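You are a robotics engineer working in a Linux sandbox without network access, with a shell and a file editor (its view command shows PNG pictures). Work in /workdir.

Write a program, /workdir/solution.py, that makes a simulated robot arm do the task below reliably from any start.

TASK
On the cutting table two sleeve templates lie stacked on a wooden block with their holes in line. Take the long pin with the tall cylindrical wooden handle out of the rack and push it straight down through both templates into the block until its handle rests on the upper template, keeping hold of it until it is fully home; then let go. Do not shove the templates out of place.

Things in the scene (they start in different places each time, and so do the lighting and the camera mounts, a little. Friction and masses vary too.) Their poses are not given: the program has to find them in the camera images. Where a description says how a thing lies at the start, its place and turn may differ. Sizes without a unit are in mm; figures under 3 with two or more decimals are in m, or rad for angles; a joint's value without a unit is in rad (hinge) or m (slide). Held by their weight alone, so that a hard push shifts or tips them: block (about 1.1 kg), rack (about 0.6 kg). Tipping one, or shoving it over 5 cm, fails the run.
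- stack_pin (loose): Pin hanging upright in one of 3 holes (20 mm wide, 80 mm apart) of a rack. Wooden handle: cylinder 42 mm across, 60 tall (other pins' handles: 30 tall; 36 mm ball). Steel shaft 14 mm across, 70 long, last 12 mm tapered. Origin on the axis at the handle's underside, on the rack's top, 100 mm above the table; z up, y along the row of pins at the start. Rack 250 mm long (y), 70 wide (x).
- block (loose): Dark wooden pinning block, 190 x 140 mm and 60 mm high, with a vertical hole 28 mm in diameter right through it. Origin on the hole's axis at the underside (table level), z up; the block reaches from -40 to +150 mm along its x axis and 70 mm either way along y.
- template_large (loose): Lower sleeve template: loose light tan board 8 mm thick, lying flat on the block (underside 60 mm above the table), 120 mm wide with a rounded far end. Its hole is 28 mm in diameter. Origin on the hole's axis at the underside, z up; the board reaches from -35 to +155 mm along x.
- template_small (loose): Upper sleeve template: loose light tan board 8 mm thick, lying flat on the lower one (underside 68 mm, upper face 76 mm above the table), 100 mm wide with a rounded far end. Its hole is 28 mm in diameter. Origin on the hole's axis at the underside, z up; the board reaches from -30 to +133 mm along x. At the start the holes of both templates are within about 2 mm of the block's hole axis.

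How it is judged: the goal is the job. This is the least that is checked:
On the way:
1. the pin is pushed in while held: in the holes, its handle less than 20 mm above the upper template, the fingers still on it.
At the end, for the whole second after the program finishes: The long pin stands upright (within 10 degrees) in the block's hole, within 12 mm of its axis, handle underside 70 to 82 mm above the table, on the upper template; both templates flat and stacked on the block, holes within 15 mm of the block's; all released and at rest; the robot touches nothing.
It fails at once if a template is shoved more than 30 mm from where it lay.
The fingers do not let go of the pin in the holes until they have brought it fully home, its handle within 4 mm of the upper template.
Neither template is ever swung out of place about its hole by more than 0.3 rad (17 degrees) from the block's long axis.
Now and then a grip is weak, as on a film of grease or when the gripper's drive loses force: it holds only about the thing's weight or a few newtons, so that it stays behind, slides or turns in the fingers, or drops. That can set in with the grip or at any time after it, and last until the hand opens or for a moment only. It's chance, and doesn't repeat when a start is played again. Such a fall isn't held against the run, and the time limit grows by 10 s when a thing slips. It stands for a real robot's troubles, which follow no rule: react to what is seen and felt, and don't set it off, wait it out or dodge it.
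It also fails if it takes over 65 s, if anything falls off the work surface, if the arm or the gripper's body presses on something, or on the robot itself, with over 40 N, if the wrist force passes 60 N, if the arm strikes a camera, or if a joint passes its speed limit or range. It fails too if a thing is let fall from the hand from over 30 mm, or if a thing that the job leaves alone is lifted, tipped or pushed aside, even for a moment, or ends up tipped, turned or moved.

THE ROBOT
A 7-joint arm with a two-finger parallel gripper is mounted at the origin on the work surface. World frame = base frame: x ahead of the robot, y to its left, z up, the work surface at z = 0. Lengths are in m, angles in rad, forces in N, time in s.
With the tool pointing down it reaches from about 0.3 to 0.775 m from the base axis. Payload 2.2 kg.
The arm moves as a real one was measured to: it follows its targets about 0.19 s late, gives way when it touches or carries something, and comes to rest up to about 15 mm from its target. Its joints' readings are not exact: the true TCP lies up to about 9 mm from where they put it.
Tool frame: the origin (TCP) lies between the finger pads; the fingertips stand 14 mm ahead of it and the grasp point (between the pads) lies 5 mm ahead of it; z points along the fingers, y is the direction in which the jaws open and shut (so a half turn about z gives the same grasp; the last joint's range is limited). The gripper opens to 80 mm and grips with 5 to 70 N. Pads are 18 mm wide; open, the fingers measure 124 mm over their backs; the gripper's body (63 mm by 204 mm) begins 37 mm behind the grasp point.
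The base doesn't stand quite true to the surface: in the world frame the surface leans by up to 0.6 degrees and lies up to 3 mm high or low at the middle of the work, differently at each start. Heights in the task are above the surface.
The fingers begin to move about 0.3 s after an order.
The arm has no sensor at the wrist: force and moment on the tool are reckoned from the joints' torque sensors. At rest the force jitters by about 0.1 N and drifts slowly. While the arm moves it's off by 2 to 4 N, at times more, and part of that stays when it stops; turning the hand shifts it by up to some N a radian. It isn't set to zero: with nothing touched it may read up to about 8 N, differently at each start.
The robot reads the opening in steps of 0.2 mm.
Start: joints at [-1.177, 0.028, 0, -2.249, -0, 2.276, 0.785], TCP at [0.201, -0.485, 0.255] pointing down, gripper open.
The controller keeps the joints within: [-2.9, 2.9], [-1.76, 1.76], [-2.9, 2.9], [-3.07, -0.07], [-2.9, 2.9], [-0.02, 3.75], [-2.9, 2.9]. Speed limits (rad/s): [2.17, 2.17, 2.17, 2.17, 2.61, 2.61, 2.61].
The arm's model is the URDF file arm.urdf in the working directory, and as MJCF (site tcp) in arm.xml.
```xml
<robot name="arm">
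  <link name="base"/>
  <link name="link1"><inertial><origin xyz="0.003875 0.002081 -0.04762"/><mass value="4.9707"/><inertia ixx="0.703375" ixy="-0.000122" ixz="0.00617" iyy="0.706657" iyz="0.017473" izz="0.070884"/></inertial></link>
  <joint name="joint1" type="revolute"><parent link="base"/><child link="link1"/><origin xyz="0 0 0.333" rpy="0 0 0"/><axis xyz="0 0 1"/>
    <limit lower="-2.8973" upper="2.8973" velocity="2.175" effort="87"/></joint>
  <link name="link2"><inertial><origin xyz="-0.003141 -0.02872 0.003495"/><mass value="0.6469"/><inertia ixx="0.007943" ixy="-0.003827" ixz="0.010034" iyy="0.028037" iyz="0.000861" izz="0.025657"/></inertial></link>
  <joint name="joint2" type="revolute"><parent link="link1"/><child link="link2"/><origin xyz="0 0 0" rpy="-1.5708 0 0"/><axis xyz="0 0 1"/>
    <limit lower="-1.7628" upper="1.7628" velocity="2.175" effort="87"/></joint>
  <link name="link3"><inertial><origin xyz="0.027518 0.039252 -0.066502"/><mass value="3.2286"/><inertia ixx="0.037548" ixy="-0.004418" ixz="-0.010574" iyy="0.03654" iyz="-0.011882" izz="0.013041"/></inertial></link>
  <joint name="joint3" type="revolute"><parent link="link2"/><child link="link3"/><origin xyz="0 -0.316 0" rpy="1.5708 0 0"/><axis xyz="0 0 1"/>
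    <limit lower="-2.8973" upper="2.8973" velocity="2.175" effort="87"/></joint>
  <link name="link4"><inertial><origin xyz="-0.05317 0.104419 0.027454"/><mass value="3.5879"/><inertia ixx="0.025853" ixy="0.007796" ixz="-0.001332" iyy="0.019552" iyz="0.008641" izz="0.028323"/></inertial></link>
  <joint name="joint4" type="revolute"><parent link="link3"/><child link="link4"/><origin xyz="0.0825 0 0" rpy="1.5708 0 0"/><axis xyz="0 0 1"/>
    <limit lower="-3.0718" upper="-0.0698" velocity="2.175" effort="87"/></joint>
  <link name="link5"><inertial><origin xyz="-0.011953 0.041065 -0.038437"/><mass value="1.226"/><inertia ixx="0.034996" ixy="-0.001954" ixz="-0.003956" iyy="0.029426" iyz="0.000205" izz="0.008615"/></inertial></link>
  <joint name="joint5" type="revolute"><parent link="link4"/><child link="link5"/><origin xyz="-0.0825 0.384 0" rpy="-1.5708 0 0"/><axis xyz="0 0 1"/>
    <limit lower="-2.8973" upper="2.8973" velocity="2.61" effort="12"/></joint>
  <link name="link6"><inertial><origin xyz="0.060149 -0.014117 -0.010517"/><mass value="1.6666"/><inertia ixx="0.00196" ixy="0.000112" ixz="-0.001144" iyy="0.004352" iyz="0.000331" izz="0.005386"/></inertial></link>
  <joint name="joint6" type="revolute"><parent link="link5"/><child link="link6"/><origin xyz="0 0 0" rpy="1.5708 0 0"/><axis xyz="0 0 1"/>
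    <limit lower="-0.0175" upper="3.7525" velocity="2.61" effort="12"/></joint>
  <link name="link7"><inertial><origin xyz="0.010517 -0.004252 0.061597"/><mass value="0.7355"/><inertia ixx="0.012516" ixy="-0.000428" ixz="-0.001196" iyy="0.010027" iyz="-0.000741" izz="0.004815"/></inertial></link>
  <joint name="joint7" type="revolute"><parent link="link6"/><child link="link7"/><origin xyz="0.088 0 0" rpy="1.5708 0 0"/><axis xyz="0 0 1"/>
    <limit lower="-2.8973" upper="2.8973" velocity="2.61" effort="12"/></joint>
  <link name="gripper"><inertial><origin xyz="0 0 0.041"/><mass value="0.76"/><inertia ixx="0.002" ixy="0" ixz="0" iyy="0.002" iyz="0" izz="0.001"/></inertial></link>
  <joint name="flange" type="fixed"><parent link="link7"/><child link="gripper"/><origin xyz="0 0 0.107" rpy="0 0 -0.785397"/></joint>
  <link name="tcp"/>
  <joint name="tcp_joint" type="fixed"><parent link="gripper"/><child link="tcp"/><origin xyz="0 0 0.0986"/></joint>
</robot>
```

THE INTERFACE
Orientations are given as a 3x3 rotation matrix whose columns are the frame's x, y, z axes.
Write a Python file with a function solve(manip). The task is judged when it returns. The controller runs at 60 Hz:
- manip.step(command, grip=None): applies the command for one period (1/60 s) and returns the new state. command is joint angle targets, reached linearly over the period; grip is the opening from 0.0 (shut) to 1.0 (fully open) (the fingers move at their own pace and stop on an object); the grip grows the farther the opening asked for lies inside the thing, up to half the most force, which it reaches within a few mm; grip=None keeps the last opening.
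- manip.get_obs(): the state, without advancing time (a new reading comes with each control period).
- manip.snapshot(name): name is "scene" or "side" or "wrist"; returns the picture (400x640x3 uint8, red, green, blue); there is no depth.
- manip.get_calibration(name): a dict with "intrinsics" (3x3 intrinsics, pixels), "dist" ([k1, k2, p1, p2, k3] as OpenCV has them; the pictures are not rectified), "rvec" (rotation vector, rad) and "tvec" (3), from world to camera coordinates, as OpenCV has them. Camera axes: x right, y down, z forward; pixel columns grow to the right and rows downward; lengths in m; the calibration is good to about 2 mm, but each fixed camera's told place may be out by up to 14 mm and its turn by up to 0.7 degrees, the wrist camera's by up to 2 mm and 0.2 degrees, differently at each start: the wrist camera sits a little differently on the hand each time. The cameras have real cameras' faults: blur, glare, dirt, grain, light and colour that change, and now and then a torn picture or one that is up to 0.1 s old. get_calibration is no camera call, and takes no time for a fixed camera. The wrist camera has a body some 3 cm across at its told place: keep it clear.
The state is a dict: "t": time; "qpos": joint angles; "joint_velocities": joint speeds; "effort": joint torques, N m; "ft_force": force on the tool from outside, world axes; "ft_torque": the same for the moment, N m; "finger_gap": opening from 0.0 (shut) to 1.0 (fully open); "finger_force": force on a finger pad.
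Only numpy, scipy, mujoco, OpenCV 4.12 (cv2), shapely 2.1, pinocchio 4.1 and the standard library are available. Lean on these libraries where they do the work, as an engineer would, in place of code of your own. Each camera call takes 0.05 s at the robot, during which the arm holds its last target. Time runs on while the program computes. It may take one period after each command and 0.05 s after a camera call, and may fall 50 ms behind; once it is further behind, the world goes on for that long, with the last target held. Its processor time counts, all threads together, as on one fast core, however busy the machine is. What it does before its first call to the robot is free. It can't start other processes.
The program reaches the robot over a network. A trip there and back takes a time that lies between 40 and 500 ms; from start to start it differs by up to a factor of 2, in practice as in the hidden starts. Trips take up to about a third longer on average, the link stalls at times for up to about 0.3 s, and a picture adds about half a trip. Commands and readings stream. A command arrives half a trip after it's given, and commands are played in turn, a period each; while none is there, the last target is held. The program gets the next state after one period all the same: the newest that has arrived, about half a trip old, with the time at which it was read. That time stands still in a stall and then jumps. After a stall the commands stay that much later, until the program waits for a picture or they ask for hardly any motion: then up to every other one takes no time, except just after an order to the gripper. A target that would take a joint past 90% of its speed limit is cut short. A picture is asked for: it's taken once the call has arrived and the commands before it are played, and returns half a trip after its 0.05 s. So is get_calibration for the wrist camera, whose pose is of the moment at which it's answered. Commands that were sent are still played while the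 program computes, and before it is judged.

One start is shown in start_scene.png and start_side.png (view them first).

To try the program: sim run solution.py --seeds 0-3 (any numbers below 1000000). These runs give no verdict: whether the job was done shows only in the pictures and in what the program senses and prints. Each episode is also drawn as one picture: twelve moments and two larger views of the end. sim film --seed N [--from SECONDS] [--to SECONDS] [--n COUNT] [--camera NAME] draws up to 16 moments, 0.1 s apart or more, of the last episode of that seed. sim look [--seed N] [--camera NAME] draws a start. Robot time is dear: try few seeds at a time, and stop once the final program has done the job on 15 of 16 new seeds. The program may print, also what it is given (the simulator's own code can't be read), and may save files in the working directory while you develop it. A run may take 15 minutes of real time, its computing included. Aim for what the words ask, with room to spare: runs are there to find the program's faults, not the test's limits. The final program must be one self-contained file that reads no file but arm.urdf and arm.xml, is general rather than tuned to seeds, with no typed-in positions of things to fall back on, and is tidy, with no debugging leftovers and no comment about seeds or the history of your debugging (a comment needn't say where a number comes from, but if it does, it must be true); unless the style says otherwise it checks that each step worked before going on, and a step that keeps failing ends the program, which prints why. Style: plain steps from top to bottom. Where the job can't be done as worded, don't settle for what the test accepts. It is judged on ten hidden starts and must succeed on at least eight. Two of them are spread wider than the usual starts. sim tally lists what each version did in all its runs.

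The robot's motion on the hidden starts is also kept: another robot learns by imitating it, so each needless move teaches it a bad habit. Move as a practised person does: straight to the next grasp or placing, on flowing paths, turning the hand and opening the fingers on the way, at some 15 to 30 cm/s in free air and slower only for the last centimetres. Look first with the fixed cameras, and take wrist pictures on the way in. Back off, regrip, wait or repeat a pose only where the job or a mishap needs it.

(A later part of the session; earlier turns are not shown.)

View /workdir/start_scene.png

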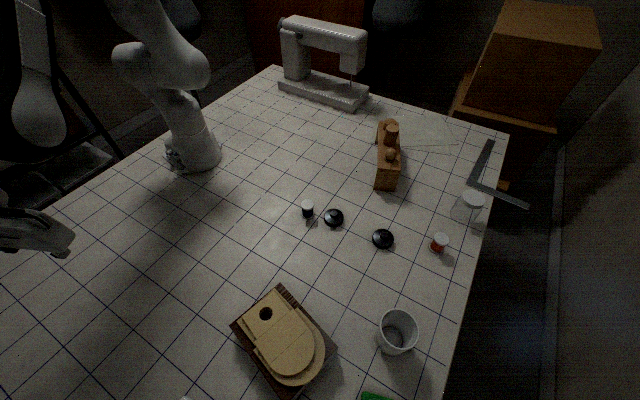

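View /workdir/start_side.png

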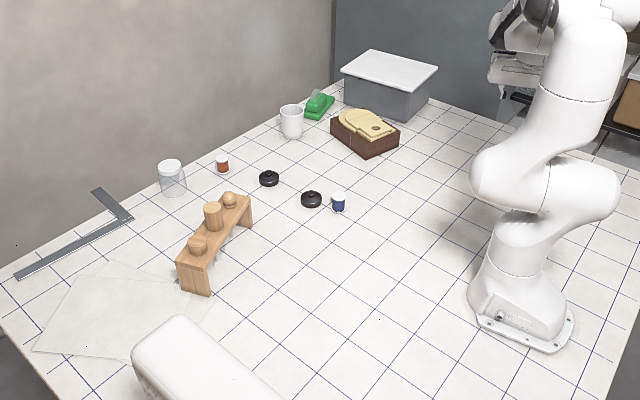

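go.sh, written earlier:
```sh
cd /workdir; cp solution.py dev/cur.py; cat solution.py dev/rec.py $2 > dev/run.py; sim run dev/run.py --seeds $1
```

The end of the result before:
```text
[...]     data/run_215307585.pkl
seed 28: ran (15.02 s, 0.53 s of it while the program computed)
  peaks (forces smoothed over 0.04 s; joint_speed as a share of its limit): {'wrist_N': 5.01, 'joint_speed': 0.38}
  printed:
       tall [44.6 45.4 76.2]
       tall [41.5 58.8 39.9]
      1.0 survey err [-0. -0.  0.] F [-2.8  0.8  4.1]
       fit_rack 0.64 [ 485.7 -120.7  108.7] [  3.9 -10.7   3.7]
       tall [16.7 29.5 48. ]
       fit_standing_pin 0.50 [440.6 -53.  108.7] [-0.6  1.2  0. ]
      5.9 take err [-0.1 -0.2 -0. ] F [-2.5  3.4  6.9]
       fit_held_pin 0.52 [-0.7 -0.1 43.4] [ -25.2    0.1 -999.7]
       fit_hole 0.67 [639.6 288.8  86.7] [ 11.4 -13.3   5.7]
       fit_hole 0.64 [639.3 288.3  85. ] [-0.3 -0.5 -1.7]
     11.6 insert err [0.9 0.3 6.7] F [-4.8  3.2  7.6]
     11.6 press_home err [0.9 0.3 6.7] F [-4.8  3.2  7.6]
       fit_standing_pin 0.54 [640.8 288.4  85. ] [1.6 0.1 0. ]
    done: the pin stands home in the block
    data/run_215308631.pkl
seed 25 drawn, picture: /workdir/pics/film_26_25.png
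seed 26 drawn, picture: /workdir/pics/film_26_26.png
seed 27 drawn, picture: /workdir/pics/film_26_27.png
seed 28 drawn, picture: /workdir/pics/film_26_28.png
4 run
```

```bash
cd /workdir; python3 dev/show.py data/run_*; python3 dev/trace.py data/run_215307585.pkl 10 14 6
```

View /workdir/pics/a.png

View /workdir/pics/film_26_28.png

```text
Traceback (most recent call last):
  File "/workdir/dev/show.py", line 19, in <module>
    if n!='?': draw(im,v,getattr(S,n),T,[(0,255,0),(255,0,0),(0,0,255),(255,255,0)][k%4])
               ~~~~^^^^^^^^^^^^^^^^^^^^^^^^^^^^^^^^^^^^^^^^^^^^^^^^^^^^^^^^^^^^^^^^^^^^^^
  File "/workdir/dev/show.py", line 7, in draw
    p,n=S.visible_edges(v,parts,T,spacing=sp)
    ^^^
ValueError: too many values to unpack (expected 2)
Traceback (most recent call last):
  File "/workdir/dev/trace.py", line 8, in <module>
    print('%.2f'%o['t'],A[:3,3]*1e3,(B-A)[:3,3]*1e3,S.rotvec(B[:3,:3]@A[:3,:3].T)*1e3,o['ft_force'],'g %.0f %.1f %.1f'%(g*1e3,o['finger_gap']*80,o['finger_force']))
                                                    ^^^^^^^^
AttributeError: module 'cur' has no attribute 'rotvec'
```

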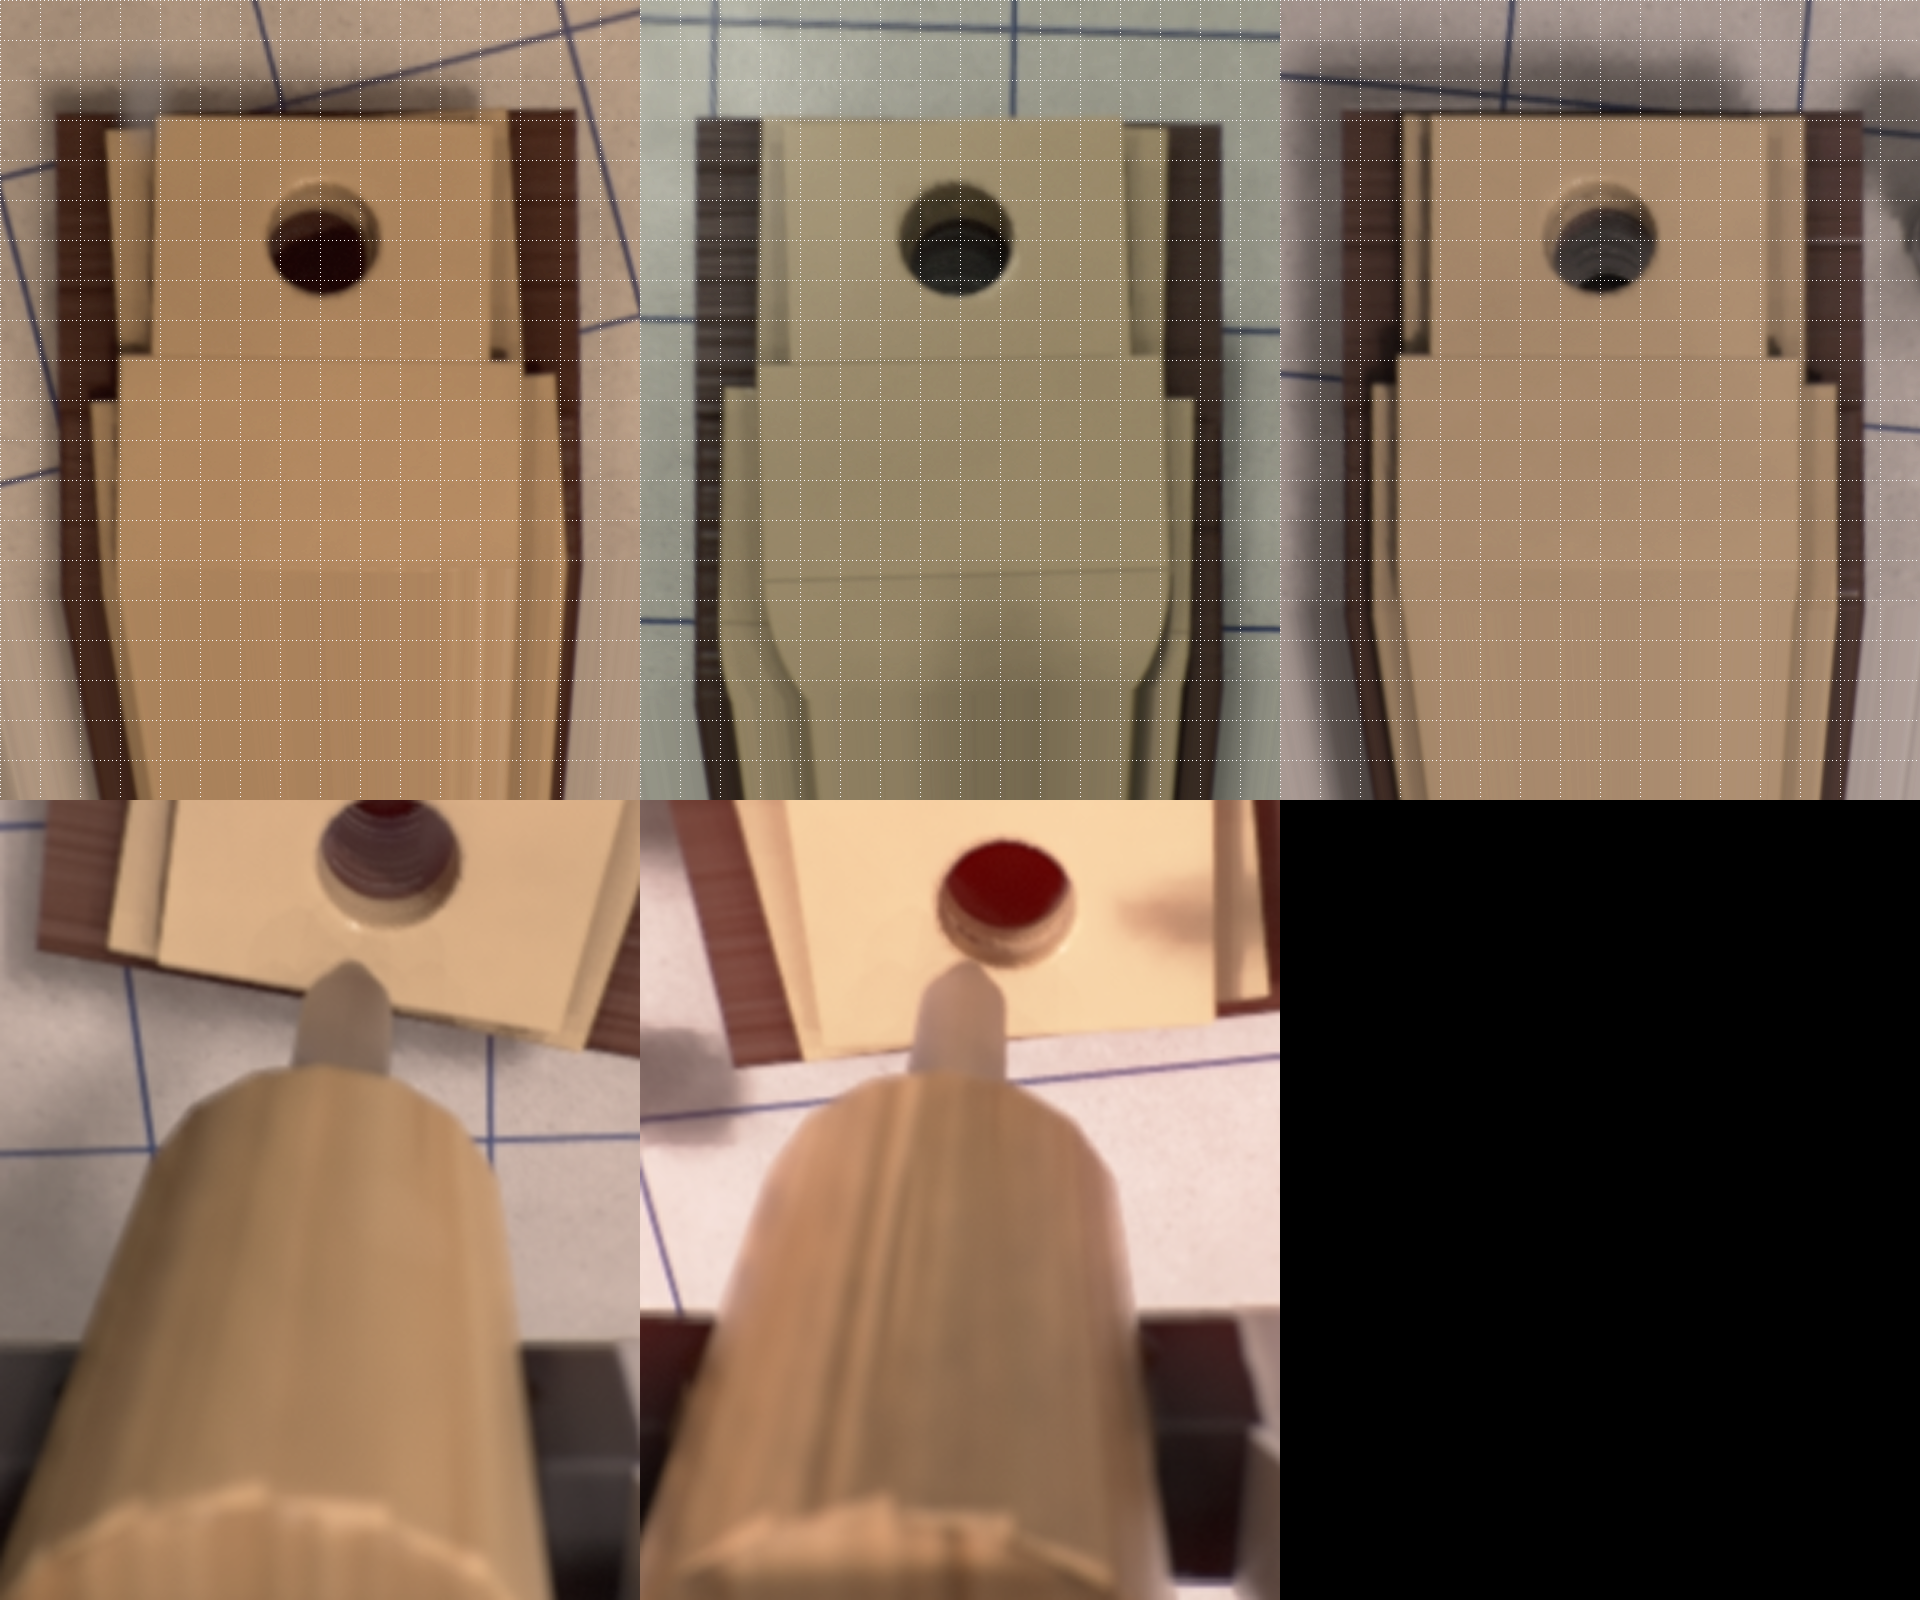

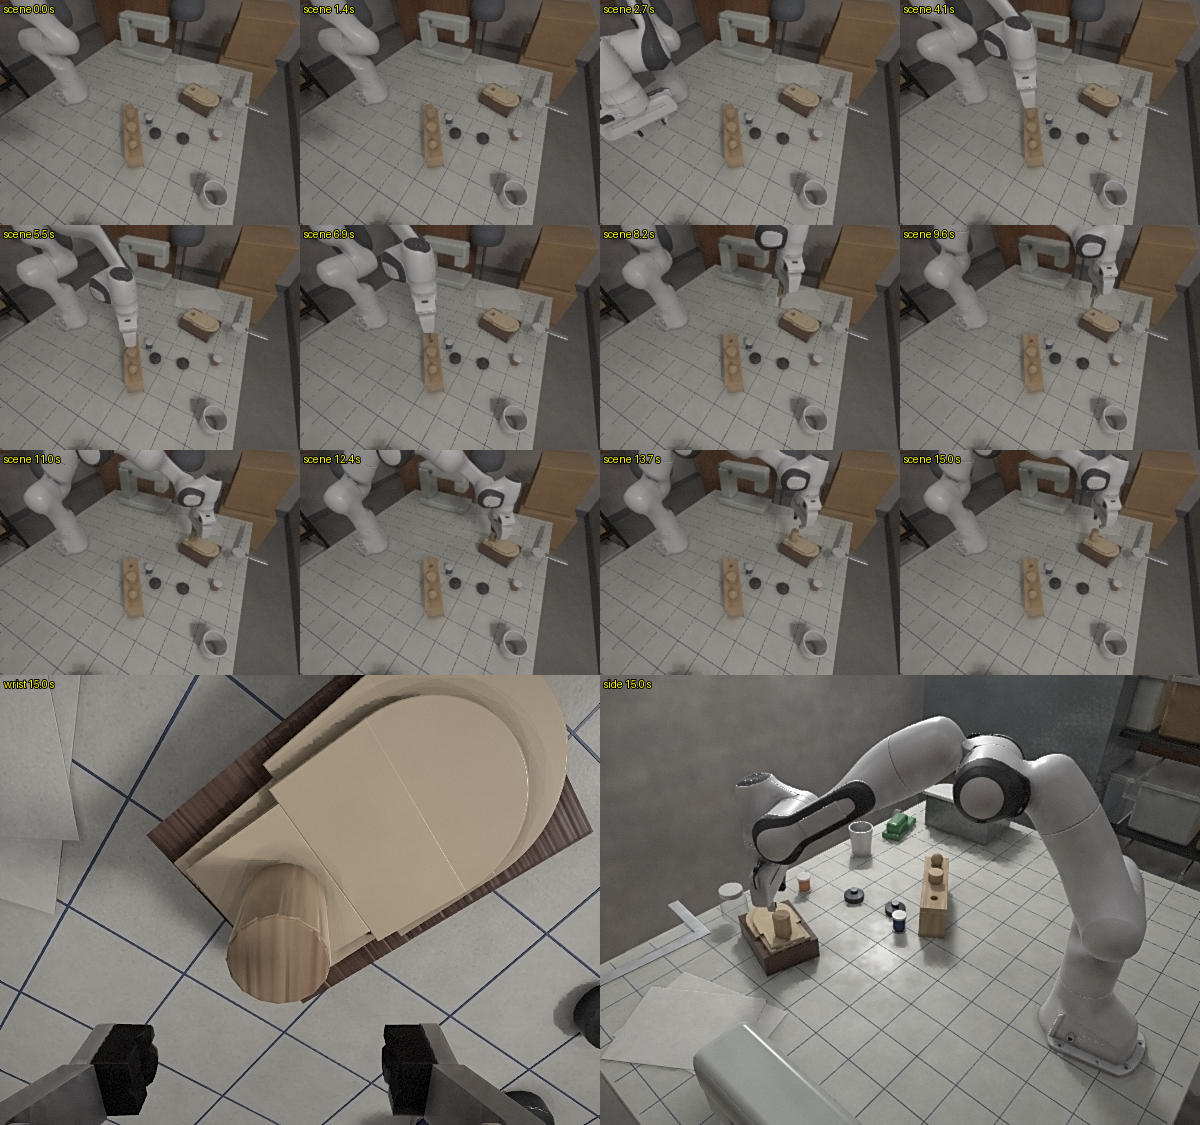

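```bash
cd /workdir; sed -i 's/p,n=S.visible/p,n,_=S.visible/' dev/show.py; sed -i 's/S.rotvec/S.turn_vector/' dev/trace.py; python3 dev/show.py data/run_*; python3 dev/trace.py data/run_215307585.pkl 10 14 6
```

View /workdir/pics/a.png

```text
10.09 [ 507.1 -206.   224.2] [-9.   8.   8.6] [ -2.5 -21.   -0.1] [-0.6  0.6  2.8] g 34 41.1 35.0
10.19 [ 513.5 -210.4  217.9] [-14.2  11.7  13.3] [ -4.1 -33.    0. ] [-1.5  3.1  0.5] g 34 41.1 35.0
10.29 [ 518.8 -214.1  211.5] [-14.3  12.   15.3] [ -3.2 -31.9   1.7] [-2.7  2.3  1.4] g 34 41.1 35.0
10.39 [ 520.7 -215.4  204.7] [-9.1  8.6 16.4] [ -0.6 -19.6   1.9] [-3.3  2.2 -0.5] g 34 41.1 35.0
10.49 [ 520.8 -215.4  197.7] [-2.4  4.2 17.4] [ 1.3 -5.8  1.2] [-0.9  0.3  0.2] g 34 41.1 35.0
10.59 [ 520.8 -215.4  190.7] [ 0.7  1.8 17.7] [2.8 3.5 0.6] [-1.   1.1  1.5] g 34 41.1 35.0
10.69 [ 520.8 -215.4  182.8] [ 1.2  1.2 18.7] [2.9 5.2 0.2] [-2.2  0.6  1. ] g 34 41.1 35.0
10.79 [ 520.8 -215.4  172.3] [ 1.9  0.7 22.1] [ 1.   0.6 -0.1] [-1.4  2.8  0.6] g 34 41.1 35.0
10.89 [ 520.8 -215.4  160.3] [ 1.5  0.6 26. ] [ 0.1 -1.5 -0.2] [-2.  -0.6  0.1] g 34 41.1 35.0
10.99 [ 520.8 -215.4  148.4] [ 1.   0.5 28. ] [-0.5 -2.6 -0.3] [-0.3  0.5  2.3] g 34 41.1 35.0
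11.09 [ 520.8 -215.4  138.4] [ 0.6  0.5 26. ] [-0.8 -3.2 -0.3] [-1.3  0.6  2. ] g 34 41.1 35.0
11.19 [ 520.8 -215.4  132.6] [ 0.4  0.4 19.6] [-0.9 -3.2 -0.3] [-0.1  1.5  0.8] g 34 41.1 35.0
11.29 [ 520.8 -215.4  128.6] [ 0.2  0.4 12.5] [-0.9 -3.1 -0.3] [-3.5  0.1  0.1] g 34 41.1 35.0
11.39 [ 520.8 -215.4  124.6] [0.1 0.3 9.3] [-0.7 -2.5 -0.3] [-1.9  2.   1.9] g 34 41.1 35.0
11.49 [ 520.8 -215.4  120.7] [-0.   0.3  9.6] [-0.8 -2.2 -0.2] [-0.5  1.4  1.8] g 34 41.1 35.0
11.59 [ 520.8 -215.4  118.2] [-0.   0.2  8.6] [-0.8 -2.1 -0.2] [-1.7  2.1  0.6] g 34 41.1 35.0
11.69 [ 520.8 -215.4  117.7] [-0.1  0.2  5.3] [-0.8 -1.8 -0.2] [-1.2  2.6  1.5] g 34 41.1 35.0
11.79 [ 520.8 -215.4  117.7] [ 0.4 -0.1  3.5] [-2.  -4.3 -0.1] [-1.4  0.9  2.3] g 34 41.1 35.0
11.89 [ 520.8 -215.4  117.7] [ 0.6 -0.2  3.6] [-2.4 -5.2 -0.1] [-1.5  0.7  1.6] g 34 41.1 35.0
11.99 [ 520.8 -215.4  117.7] [ 0.6 -0.2  3.6] [-2.4 -5.1 -0.1] [-1.6  0.4  1.7] g 34 41.1 35.0
12.09 [ 520.8 -215.4  118.2] [ 0.6 -0.2  3.2] [-2.4 -5.2 -0.1] [-1.4  0.5  1.7] g 66 41.1 35.0
12.19 [ 520.8 -215.4  119.3] [ 0.6 -0.2  2. ] [-2.4 -5.2 -0.1] [-1.8  0.2  1.7] g 66 41.1 35.0
12.29 [ 520.8 -215.4  119.4] [ 0.6 -0.2  2. ] [-2.4 -5.1 -0.1] [-1.8  0.2  1.5] g 66 41.1 35.0
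12.39 [ 520.8 -215.4  119.4] [ 0.6 -0.2  2. ] [-2.4 -5.1 -0.1] [-2.   0.5  1.7] g 66 41.1 35.0
12.49 [ 520.8 -215.4  119.4] [ 0.4 -0.1  1.9] [-2.  -4.  -0.1] [-1.5  0.3  0.9] g 66 41.9 0.0
12.59 [ 520.8 -215.4  119.4] [-0.5  0.2  1.6] [-0.5 -0.  -0.1] [-1.7  1.1  0.3] g 66 49.5 0.0
12.69 [ 520.8 -215.4  120.6] [-0.9  0.3  0.2] [ 0.2  1.8 -0.1] [-0.6  1.7  0.8] g 66 59.2 0.0
12.79 [ 520.9 -215.5  128.3] [-1.1  0.5 -7.6] [ 0.5  2.5 -0.1] [-0.3  2.4  0.3] g 66 65.2 0.0
12.89 [ 521.  -215.5  144.6] [ -1.2   0.5 -23.7] [ 0.5  2.6 -0.1] [0.2 3.  0.6] g 66 65.8 0.0
12.99 [ 521.  -215.5  164.3] [ -1.4   0.4 -39.6] [ 0.1  3.3 -0.2] [-1.2  0.5 -0.6] g 66 66.0 0.0
13.09 [ 520.9 -215.5  182. ] [ -1.5   0.  -44.3] [-1.1  4.4 -0.5] [-1.6  1.2 -1.6] g 66 66.0 0.0
13.19 [ 520.8 -215.4  192. ] [ -0.9  -0.6 -34.2] [-1.1  4.6 -0.5] [-0.8  2.   0.1] g 66 66.0 0.0
13.29 [ 520.8 -215.4  194.3] [ -0.3  -1.2 -16.2] [-1.   4.  -0.5] [-0.1  0.3  0.5] g 66 66.0 0.0
13.39 [ 520.8 -215.4  194.4] [-0.1 -1.4 -2.3] [-1.   3.2 -0.6] [-1.4  2.   1.8] g 66 66.0 0.0
```

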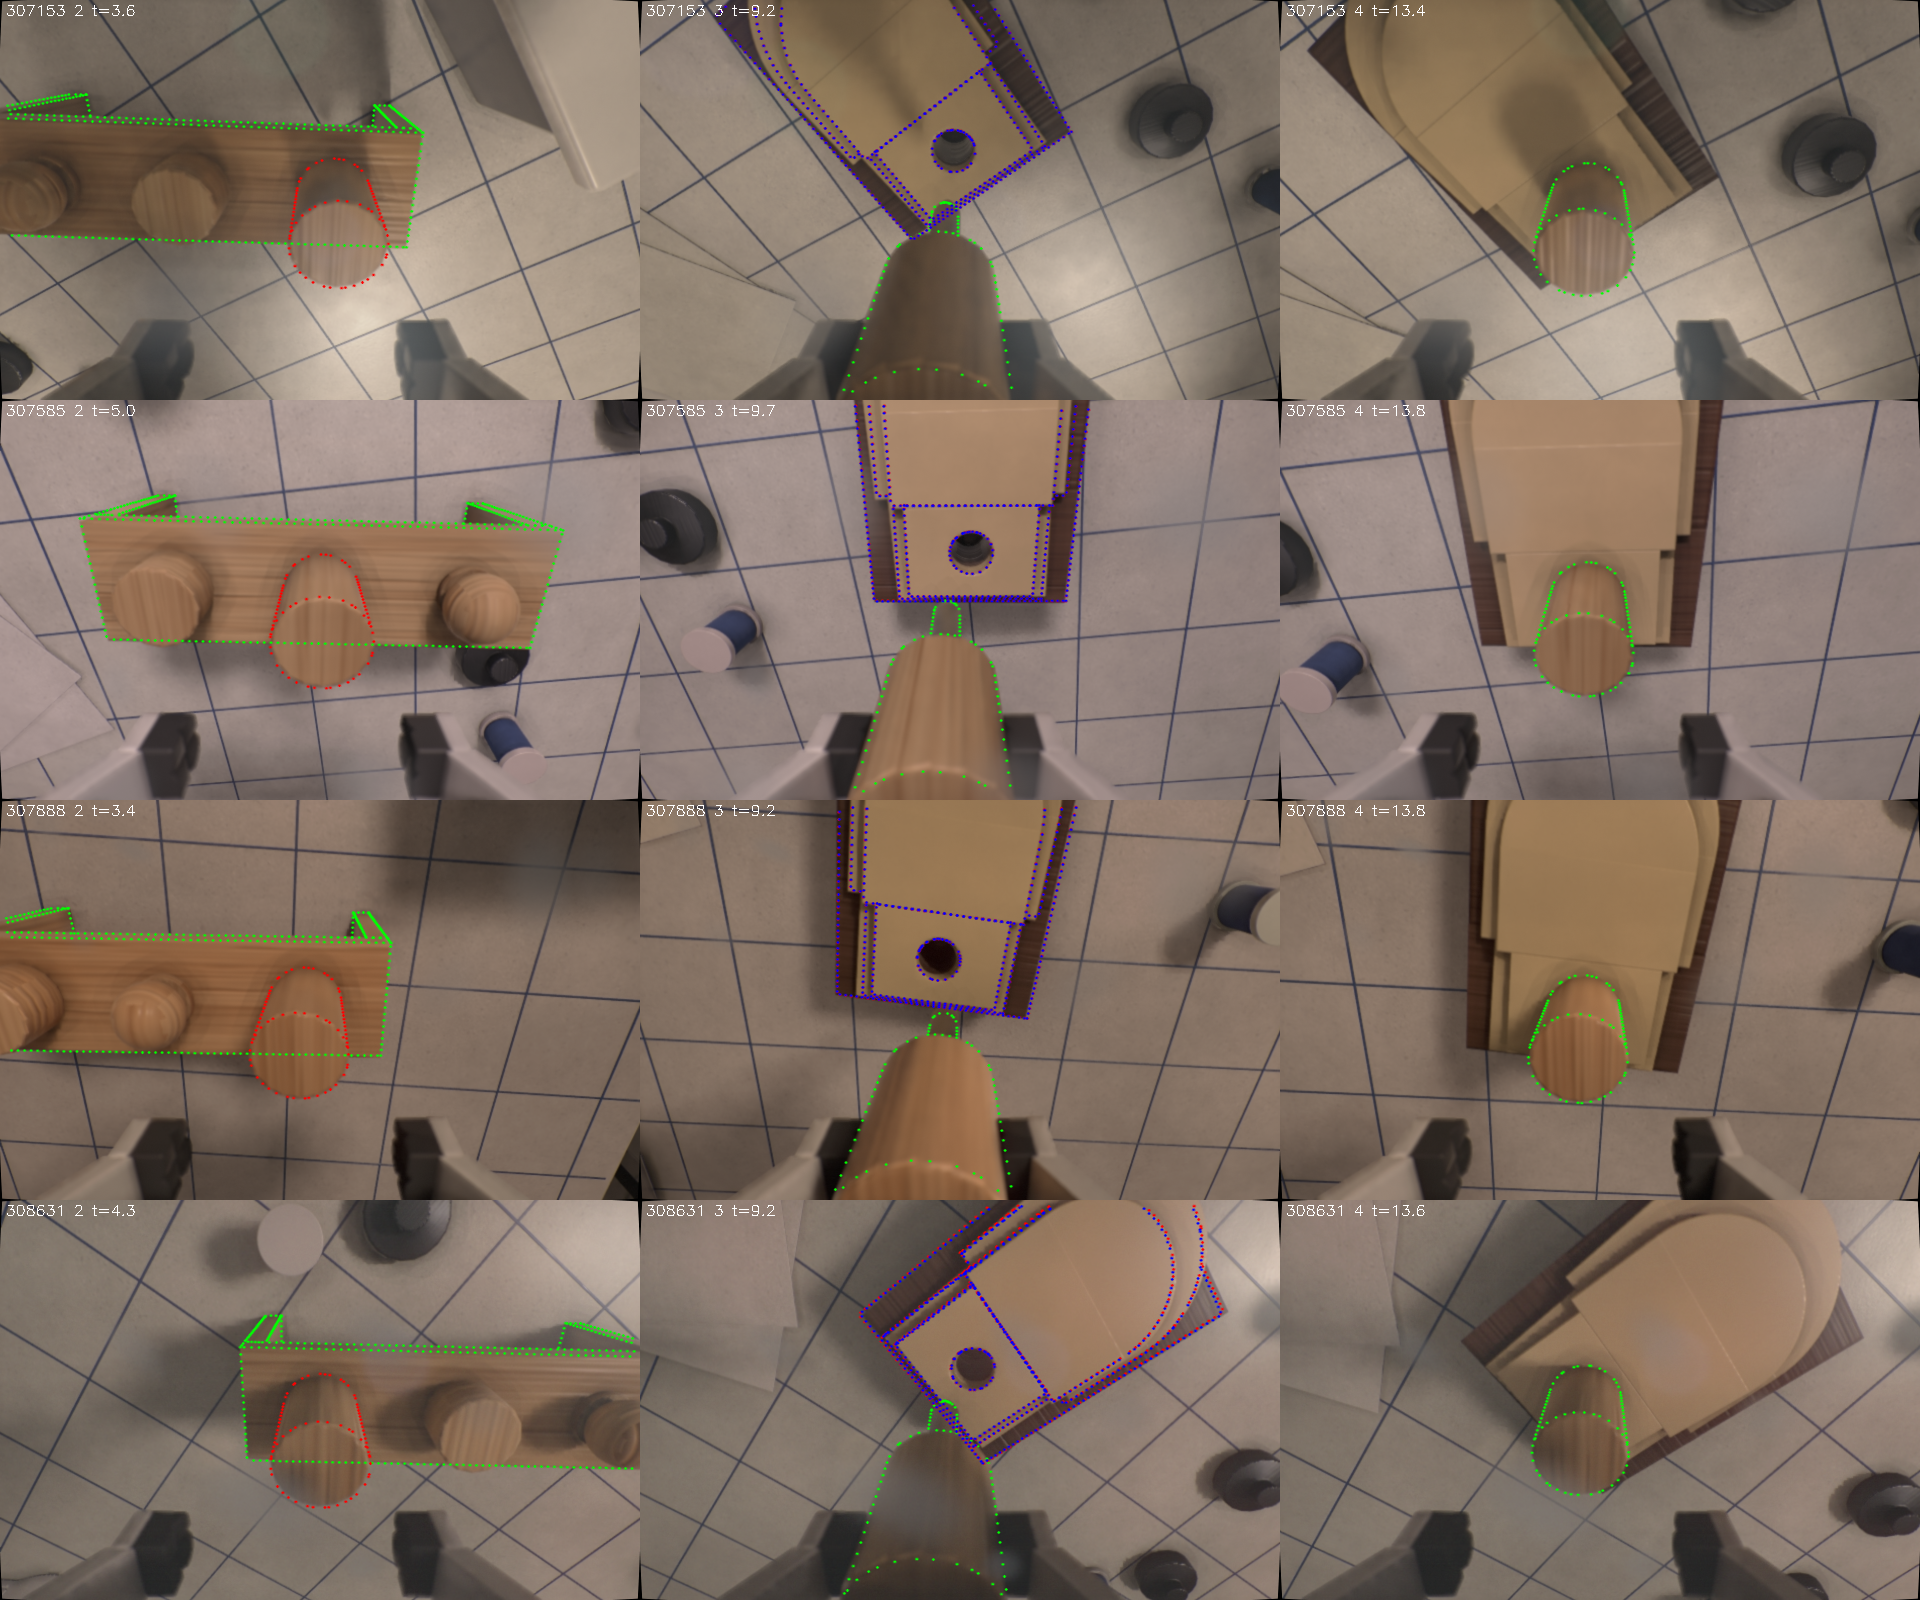

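```bash
cd /workdir; cat > dev/t5.py <<'E'
import sys;sys.path.insert(0,'.')
from solution import *
import pickle,glob,time
np.set_printoptions(precision=0,suppress=True,linewidth=200)
SHORT=[lathe((.021,0),(.021,.03))];SHORT_TOP=[lathe((.021,.03),(.021,.0301))]
BALL=[lathe(*[(.018*np.sin(a),.022-.018*np.cos(a)) for a in np.linspace(.2,2.94,9)])]
def sc(v,rack,parts,play=.003): return np.array([fit(v,parts,slot_pose(rack,s),level_moves(play),(),.003,(np.inf,))[1] for s in(-1,0,1)])
def mk(p): return View(p['picture'],dict(intrinsics=p['K'],dist=np.zeros(5)),p['pose'])
sets=[]
for f in sorted(glob.glob('data/cap_*')+glob.glob('data/p1_*')):
    d=pickle.load(open(f,'rb'));sets.append([View(d[c][0],d[c+'_cal'],camera_pose(d[c+'_cal'])) for c in['scene','side']])
runs=[pickle.load(open(f,'rb')) for f in sorted(glob.glob('data/old/run_*')+glob.glob('data/run_*'))]
sets+=[[mk(p) for p in d['pics'][:2]] for d in runs]
def margin(x): x=np.sort(x);return round(100*(x[2]-x[1]))
def perm(t,s,b):
    return np.array([max(t[i]+s[j]+b[3-i-j] for j in range(3) if j!=i) for i in range(3)])
for V in sets:
    r=find_rack(V,find_stack(V))
    t,tt,s,st,b=[np.mean([sc(v,T,P) for v,(T,_) in zip(V,r)],0) for P in(HANDLE,HANDLE_TOP,SHORT,SHORT_TOP,BALL)]
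    C=[(t+tt)/2,t,tt,(t+tt-s-st)/2,perm((t+tt)/2,(s+st)/2,b)]
    print(*['%d:%3d |'%(c.argmax(),margin(c)) for c in C])
print('wrist')
for d in runs:
    v=mk(d['pics'][2]);rack=[x for x in d['fits'] if x[0]==2 and x[1]=='RACK'][0][3]
    print(*[100*sc(v,rack,P) for P in(HANDLE,HANDLE_TOP,SHORT,SHORT_TOP,BALL)])
np.set_printoptions(precision=1)
print('held')
for d in runs[3:]:
    p=d['pics'][3];v=mk(p);H=hand_pose(p['state']['qpos'])
    pin0=[x for x in d['fits'] if x[0]==2 and x[1]=='HANDLE'][0][3];st=[x for x in d['fits'] if x[1]=='STACK'][-1][3]
    held=np.linalg.inv(hand_pose([l[1] for l in d['log'] if l[1]['finger_force']>20][0]['qpos']))@pin0
    C=hand_pose([l[1] for l in d['log'] if l[1]['finger_force']>20][-8]['qpos'])
    fg=[([box(-0.011, 0.011, s*.0205, s*.0405, -0.04, 0.014) for s in (-1, 1)],H)]
    w,ws=fit_held_pin(v,H,held,fg);pin=H@held;axis,jaws=pin[:3,2],H[:3,1];ac=np.cross(jaws,axis)
    n,ns=fit(v,PIN,pin,[shift(.004*ac),shift(.002*axis),spin(.03*jaws),shift(.003*jaws)],fg,.002,(np.inf,1));n=np.linalg.inv(H)@n
    for nm,h,s in(('exp',held,0),('wide',w,ws),('narrow',n,ns)): print(nm,'%.2f'%s,h[:3,3]*1e3,h[0,2].round(3),'contact-hole',((C@h)-st)[:3,3]*1e3)
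E
OMP_NUM_THREADS=1 python3 dev/t5.py
```

```text
1: 28 | 1: 17 | 1: 38 | 1: 46 | 1: 51 |
0: 29 | 0: 26 | 0: 32 | 0: 37 | 0: 37 |
1: 18 | 1: 19 | 1: 17 | 1: 16 | 1: 27 |
0: 21 | 0: 15 | 0: 28 | 0: 41 | 0: 41 |
2: 28 | 2: 23 | 2: 31 | 2: 34 | 2: 40 |
2: 20 | 2: 15 | 2: 26 | 2: 29 | 2: 30 |
2: 28 | 2: 24 | 2: 31 | 2: 30 | 2: 34 |
1: 24 | 1: 17 | 1: 32 | 1: 35 | 1: 35 |
0: 11 | 0: 14 | 0:  8 | 0: 17 | 0: 17 |
0: 35 | 0: 23 | 0: 46 | 0: 51 | 0: 58 |
0: 32 | 0: 27 | 0: 36 | 0: 34 | 0: 45 |
2: 36 | 2: 31 | 2: 41 | 2: 42 | 2: 58 |
1: 25 | 1: 19 | 1: 31 | 1: 28 | 1: 34 |
0: 20 | 0: 11 | 0: 26 | 0: 23 | 0: 23 |
1: 30 | 1: 24 | 1: 34 | 1: 29 | 1: 34 |
0: 37 | 0: 28 | 0: 46 | 0: 39 | 0: 44 |
1: 34 | 1: 23 | 1: 46 | 1: 51 | 1: 53 |
0: 12 | 0:  8 | 0: 16 | 0: 29 | 0: 30 |
2: 28 | 2: 23 | 2: 32 | 2: 30 | 2: 33 |
0: 22 | 0: 13 | 0: 25 | 0: 24 | 0: 32 |
1: 36 | 1: 29 | 1: 43 | 1: 40 | 1: 42 |
0: 25 | 0: 20 | 0: 30 | 0: 32 | 0: 32 |
0: 18 | 0: 11 | 0: 26 | 0: 29 | 0: 30 |
1: 28 | 1: 25 | 1: 31 | 1: 32 | 1: 39 |
0: 25 | 0: 20 | 0: 30 | 0: 32 | 0: 32 |
2:  6 | 2:  8 | 2:  4 | 2:  7 | 2:  7 |
wrist
[49. 28. 52.] [62. 25.  0.] [30. 35. 61.] [27. 43. 75.] [24. 52. 53.]
[32. 56. 31.] [28. 57. 16.] [40. 41. 53.] [46. 31. 53.] [57. 34. 39.]
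[55. 28. 54.] [61. 24.  0.] [32. 36. 57.] [27. 40. 66.] [23. 47. 49.]
[41. 30. 26.] [55. 15.  0.] [25. 50. 34.] [20. 54. 41.] [17. 36. 62.]
[30. 47. 33.] [25. 50. 19.] [42. 30. 46.] [47. 26. 46.] [57. 28. 31.]
[54. 30. 57.] [60. 26.  0.] [32. 35. 58.] [27. 40. 67.] [25. 46. 50.]
[33. 31. 51.] [ 0. 28. 45.] [34. 47. 42.] [33. 49. 32.] [71. 42. 25.]
held
exp 0.00 [-0.2 -0.6 39.6] 0.003 contact-hole [ 0.3  1.7 -1.6]
wide 0.59 [ 1.9  0.8 37.2] -0.012 contact-hole [ 1.5 -0.5  0.8]
narrow 0.58 [ 1.2  0.8 38.5] -0.016 contact-hole [ 0.8 -0.2 -0.5]
exp 0.00 [-0.2 -0.5 39.2] 0.003 contact-hole [ 2.5  1.4 -0.1]
wide 0.64 [-1.5  1.5 42.5] -0.05 contact-hole [ 0.8 -0.3 -3.4]
narrow 0.64 [ 0.2  1.6 39.4] -0.028 contact-hole [ 2.6 -0.7 -0.4]
exp 0.00 [-0.6  0.3 39.9] 0.002 contact-hole [ 0.8  1.2 -1.9]
wide 0.69 [ 1.5  0.1 33.9] 0.06 contact-hole [2.5 1.4 4.2]
narrow 0.63 [ 0.4  0.2 38.7] -0.025 contact-hole [ 1.7  1.3 -0.7]
exp 0.00 [ 0.2 -0.2 40. ] -0.0 contact-hole [1.8 1.  3.2]
wide 0.52 [-0.7 -0.1 43.4] -0.025 contact-hole [ 1.1  0.4 -0.2]
narrow 0.51 [ 0.5 -0.1 41.3] -0.016 contact-hole [2.1 1.2 1.9]
```

```bash
cd /workdir; python3 - <<'E'
s=open('solution.py').read()
def between(a,b,new):
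    global s
    i=s.index(a);j=s.index(b,i);s=s[:i]+new+s[j:]
def rep(a,b):
    global s
    assert a in s,a
    s=s.replace(a,b)
rep('''HANDLE_TOP = [lathe((HANDLE_R, HANDLE_H), (HANDLE_R, HANDLE_H + 1e-4))]
''','')
rep('''(0.002, -SHAFT_L))]
''','''(0.002, -SHAFT_L))]
CENTRED_PIN = [Solid(part.corners - HANDLE_H / 2 * Z) for part in PIN]
TALL, SHORT = ([lathe((HANDLE_R, bottom), (HANDLE_R, top)) for bottom in (0, top - 1e-4)] for top in (HANDLE_H, 0.030))
''')
rep('''CENTRED_PIN = [Solid(part.corners - HANDLE_H / 2 * Z) for part in PIN]


def find_fallen''','def find_fallen')
between('def tallness','def fit_hole','''def tallness(view, T):
    """How much better the picture shows a tall handle standing at T than a short one (each whole, and its top)."""
    tall, short = (np.mean([fit(view, [part], T, level_moves(0.003), (), 0.003, (np.inf,))[1] for part in handle])
                   for handle in (TALL, SHORT))
    return tall - short


''')
between('def fit_held_pin','\n# ---','''def fit_held_pin(view, hand, held, others):
    """The pin's pose in the hand's frame: near where it was gripped, unless the picture clearly shows
    that it has slid or swung between the pads."""
    pin = hand @ held
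    axis, jaws = pin[:3, 2], hand[:3, 1]
    across = np.cross(jaws, axis)
    close = [shift(0.004 * across), shift(0.0025 * axis), spin(0.03 * jaws), shift(0.003 * jaws)]
    kept, kept_score = fit(view, PIN, pin, close, others, 0.002, (np.inf, 1))
    slid, _ = fit(view, PIN, pin, [shift(0.008 * across), shift(0.024 * axis), spin(0.15 * jaws)], others, 0.003, (np.inf, 6))
    slid, slid_score = fit(view, PIN, slid, close, others, 0.002, (np.inf, 2, 0.7))
    pin, score = (slid, slid_score) if slid_score > kept_score + 0.08 else (kept, kept_score)
    return np.linalg.inv(hand) @ pin, score

''')
between('            tall = np.mean([tallness','    raise Failure("the fixed','''            slots = sorted((-1, 0, 1), key=lambda slot: -sum(
                tallness(view, slot_pose(T, slot)) for view, (T, score) in zip(views, rack_fits) if score > SEEN))
            return SimpleNamespace(stack=raised(stack, DROOP), rack=raised(rack, DROOP), slots=slots,
                                   views=views, start=robot.q)
''')
rep('"""Finds the stack, the rack and the long pin\'s slot with the fixed cameras."""','"""Finds the stack and the rack with the fixed cameras, and ranks the slots: the long pin\'s comes first."""')
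rep("if score > 0.48]","if score > SEEN]")
rep("CELL = 0.006\n","SEEN = 0.48  # the least score of a true fit in a fixed camera\nCELL = 0.006\n")
rep("scene.home","scene.start")
between('def locate_in_rack','def locate_in_hole','''def locate_in_slot(robot, scene, slot):
    """Goes to a slot of the rack and returns the exact pose of the long pin there, or None."""
    go_above(robot, slot_pose(scene.rack, slot), scene.rack[:3, :3] @ DOWN)
    for _ in range(TRIES):
        view, fingers = robot.look("wrist"), robot.fingers()
        rack, rack_score = fit_rack(view, scene.rack, slot, fingers)
        pin, pin_score = fit_standing_pin(view, slot_pose(rack, slot), fingers)
        if rack_score > 0.52 and pin_score > HANDLE_SEEN and tallness(view, pin) > 0.04:
            # Most of the fixed cameras' error at the rack is also their error at the stack.
            if scene.slot is None:
                scene.stack = frame(0.8 * (rack - scene.rack)[:3, 3]) @ scene.stack
            scene.rack, scene.slot = rack, slot
            return pin
    return None


def locate_in_rack(robot, scene):
    for slot in scene.slots:
        pin = locate_in_slot(robot, scene, slot)
        if pin is not None:
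            return pin
    raise Failure("the wrist camera does not show the long pin in the rack")


''')
rep("slots=slots,\n","slots=slots, slot=None,\n")
rep("        if score > 0.42:\n","        if score > HANDLE_SEEN:\n")
rep("TRIES = 3\n","HANDLE_SEEN = 0.36         # the least score of a standing handle: wood shows faintly against wood\nTRIES = 3\n")
rep('''        pin = locate_in_rack(robot, scene)
        if pin is not None:''','''        pin = locate_in_slot(robot, scene, scene.slot)
        if pin is not None:''')
rep('''    if pin is None:
        raise Failure("the wrist camera does not show the long pin in the rack")
    where''','    where')
rep("- 0.010 * R[:, 0]","- 0.005 * R[:, 0]")
open('solution.py','w').write(s)
E
sed -i "s/print('   tall',out\*100)/print('   tall %.2f'%out,end='')/" dev/rec.py
cat > dev/inj_drop.py <<'E'
_I={'n':0,'p':None}
def _inject(r):
    P=r.target()[:3,3]
    if r.load and _I['p'] is None: _I['p']=P.copy()
    if _I['p'] is not None and (_I['n'] or np.linalg.norm((P-_I['p'])[:2])>0.06):
        _I['n']+=1; r.manip.force=0.6 if _I['n']<16 else None
E
mv data/run_* data/old/; bash dev/go.sh 29-31 dev/inj_drop.py
```

```text
seed 29: ran (11.12 s, 0.73 s of it while the program computed)
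  peaks (forces smoothed over 0.04 s; joint_speed as a share of its limit): {'wrist_N': 3.35, 'joint_speed': 0.29}
  printed:
       tall 0.29   tall 0.12   tall -0.17   tall -0.18   tall -0.30   tall -0.29  0.6 survey err [ 0.  0. -0.] F [-2.8  2.5 -1. ]
       fit_rack 0.69 [ 389.9 -359.6  108.8] [  3.1 -18.5   3.8]
       fit_standing_pin 0.53 [ 350.9 -427.   108.8] [-0.3  2.6  0. ]
       tall 0.19  4.1 take err [ 0.3 -0.   0. ] F [-4.2  3.1  0.1]
    the grip gave way: looking for the pin
       fit_fallen_pin 0.62 [ 373.1 -244.4   24.5] [-2.7  1.5 -0.5]
       fit_fallen_pin 0.60 [ 317.9 -220.8   25.8] [-2.3  2.3  0.8]
       fit_fallen_pin 0.58 [ 372.7 -243.7   19.1] [-2.1  1.8 -5.2]
       fit_fallen_pin 0.57 [ 318.7 -220.7   19. ] [-6.1  2.7 -5.3]
       fit_fallen_pin 0.62 [ 373.4 -244.7   24.6] [ 4.2  7.5 -0.4]
       fit_fallen_pin 0.58 [ 371.6 -244.8   19.1] [-0.3 -0.3 -5.2]
       find_fallen_pin 0.62 [ 373.4 -244.7   24.6] [-916.8  399.    17. ]
    stopped: the hand has no clear way to the fallen pin, or with it to the hole
    data/run_215425582.pkl
seed 30: ran (11.57 s, 0.68 s of it while the program computed)
  peaks (forces smoothed over 0.04 s; joint_speed as a share of its limit): {'wrist_N': 2.77, 'joint_speed': 0.41}
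  printed:
       tall 0.24   tall 0.27   tall -0.17   tall -0.27   tall -0.03   tall -0.12  0.6 survey err [ 0.  0. -0.] F [ 2.  -4.   4.6]
       fit_rack 0.71 [ 564.1 -238.4  103.6] [ -8.8 -11.1  -1.4]
       fit_standing_pin 0.60 [ 555.2 -315.8  103.6] [-1.8  2.4  0. ]
       tall 0.27  5.0 take err [-0.1 -0.2  0.1] F [-0.1 -3.9  4.5]
    the grip gave way: looking for the pin
       fit_fallen_pin 0.57 [611.3  43.5  22.5] [-5.7 -4.5 -1.8]
       fit_fallen_pin 0.72 [646.3  86.8  23.5] [-5.4  0.6 -1.5]
       fit_fallen_pin 0.66 [608.7  38.9  22.1] [-0.6 -4.9 -2.9]
       fit_fallen_pin 0.67 [642.9  85.5  16.7] [ 1.3  0.8 -7.5]
       fit_fallen_pin 0.65 [608.6  39.1  22.2] [-6.9  1.8 -2.8]
       fit_fallen_pin 0.67 [642.8  85.3  16.7] [-8.2  3.4 -7.6]
       find_fallen_pin 0.72 [646.3  86.8  23.5] [-624.1 -781.3   -4.9]
    stopped: the hand has no clear way to the fallen pin, or with it to the hole
    data/run_215428123.pkl
seed 31: ran (25.83 s, 1.06 s of it while the program computed)
  peaks (forces smoothed over 0.04 s; joint_speed as a share of its limit): {'wrist_N': 18.53, 'joint_speed': 0.55}
  printed:
       tall -0.12   tall -0.39   tall -0.04   tall -0.15   tall 0.24   tall 0.21  0.6 survey err [0. 0. 0.] F [-3.3 -1.9  1.2]
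       fit_rack 0.73 [609.3 274.  111.3] [15.5 -4.9  6.3]
       fit_standing_pin 0.41 [594.9 353.7 111.3] [-1.1  0.8  0. ]
       tall 0.07  6.8 take err [ 0.4 -0.2 -0.5] F [-5.2 -1.9  2.3]
    the grip gave way: looking for the pin
       fit_fallen_pin 0.71 [464.5 124.6  24.4] [ 4.1 -3.4  0.1]
       fit_fallen_pin 0.70 [465.2 124.9  24.6] [ 0.5 -7.3 -0.4]
       fit_fallen_pin 0.70 [464.5 124.6  23.7] [-2.3  6.1 -0.6]
       fit_fallen_pin 0.37 [477.6 104.5  24.9] [ 0.6  0.5 -0.1]
       fit_fallen_pin 0.68 [465.2 125.2  24.5] [  1.  -11.3  -0.5]
       fit_fallen_pin 0.38 [419.9 110.5  17.9] [-7.6  3.  -7.1]
       find_fallen_pin 0.71 [464.5 124.6  24.4] [-785.8 -578.2  219.5]
     16.4 swing_to err [ 1.2 -0.7  3. ] F [-6.8 -2.1  0.6]
       fit_fallen_pin 0.71 [464.  125.7  22.4] [-0.5  1.1 -1.9]
     18.1 take err [-1.9 -1.5 -1.5] F [-6.1 -2.3  2.1]
     22.6 swing_to err [-0.9  2.7 -3.3] F [-6.  -2.8 -1.7]
       fit_held_pin 0.69 [26.2  0.9 26.9] [-711.2    1.5 -703. ]
       fit_hole 0.41 [ 546.8 -262.6   92.6] [ 2.1 14.   6.6]
       fit_hole 0.42 [ 546.9 -262.6   92.6] [ 0. -0.  0.]
       fit_held_pin 0.69 [26.2  0.7 26.9] [-711.2    1.5 -703. ]
       fit_hole 0.41 [ 546.9 -261.9   92.9] [ 2.1 14.6  6.9]
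       fit_hole 0.42 [ 546.9 -262.    92.9] [ 0. -0.  0.]
       fit_held_pin 0.68 [26.   0.7 27.5] [-709.2    1.5 -705. ]
       fit_hole 0.41 [ 546.9 -262.4   92.6] [ 2.1 14.2  6.6]
       fit_hole 0.43 [ 546.9 -262.4   92.6] [ 0. -0.  0.]
       fit_held_pin 0.69 [26.   0.7 27.5] [-709.2    1.5 -705. ]
       fit_hole 0.41 [ 546.9 -262.4   92.6] [ 2.1 14.2  6.6]
       fit_hole 0.43 [ 546.9 -262.4   92.6] [ 0. -0.  0.]
    stopped: the wrist camera does not show the hole and the pin clearly
    data/run_215446866.pkl
seed 29 drawn, picture: /workdir/pics/film_29_29.png
seed 30 drawn, picture: /workdir/pics/film_29_30.png
seed 31 drawn, picture: /workdir/pics/film_29_31.png
3 run
```

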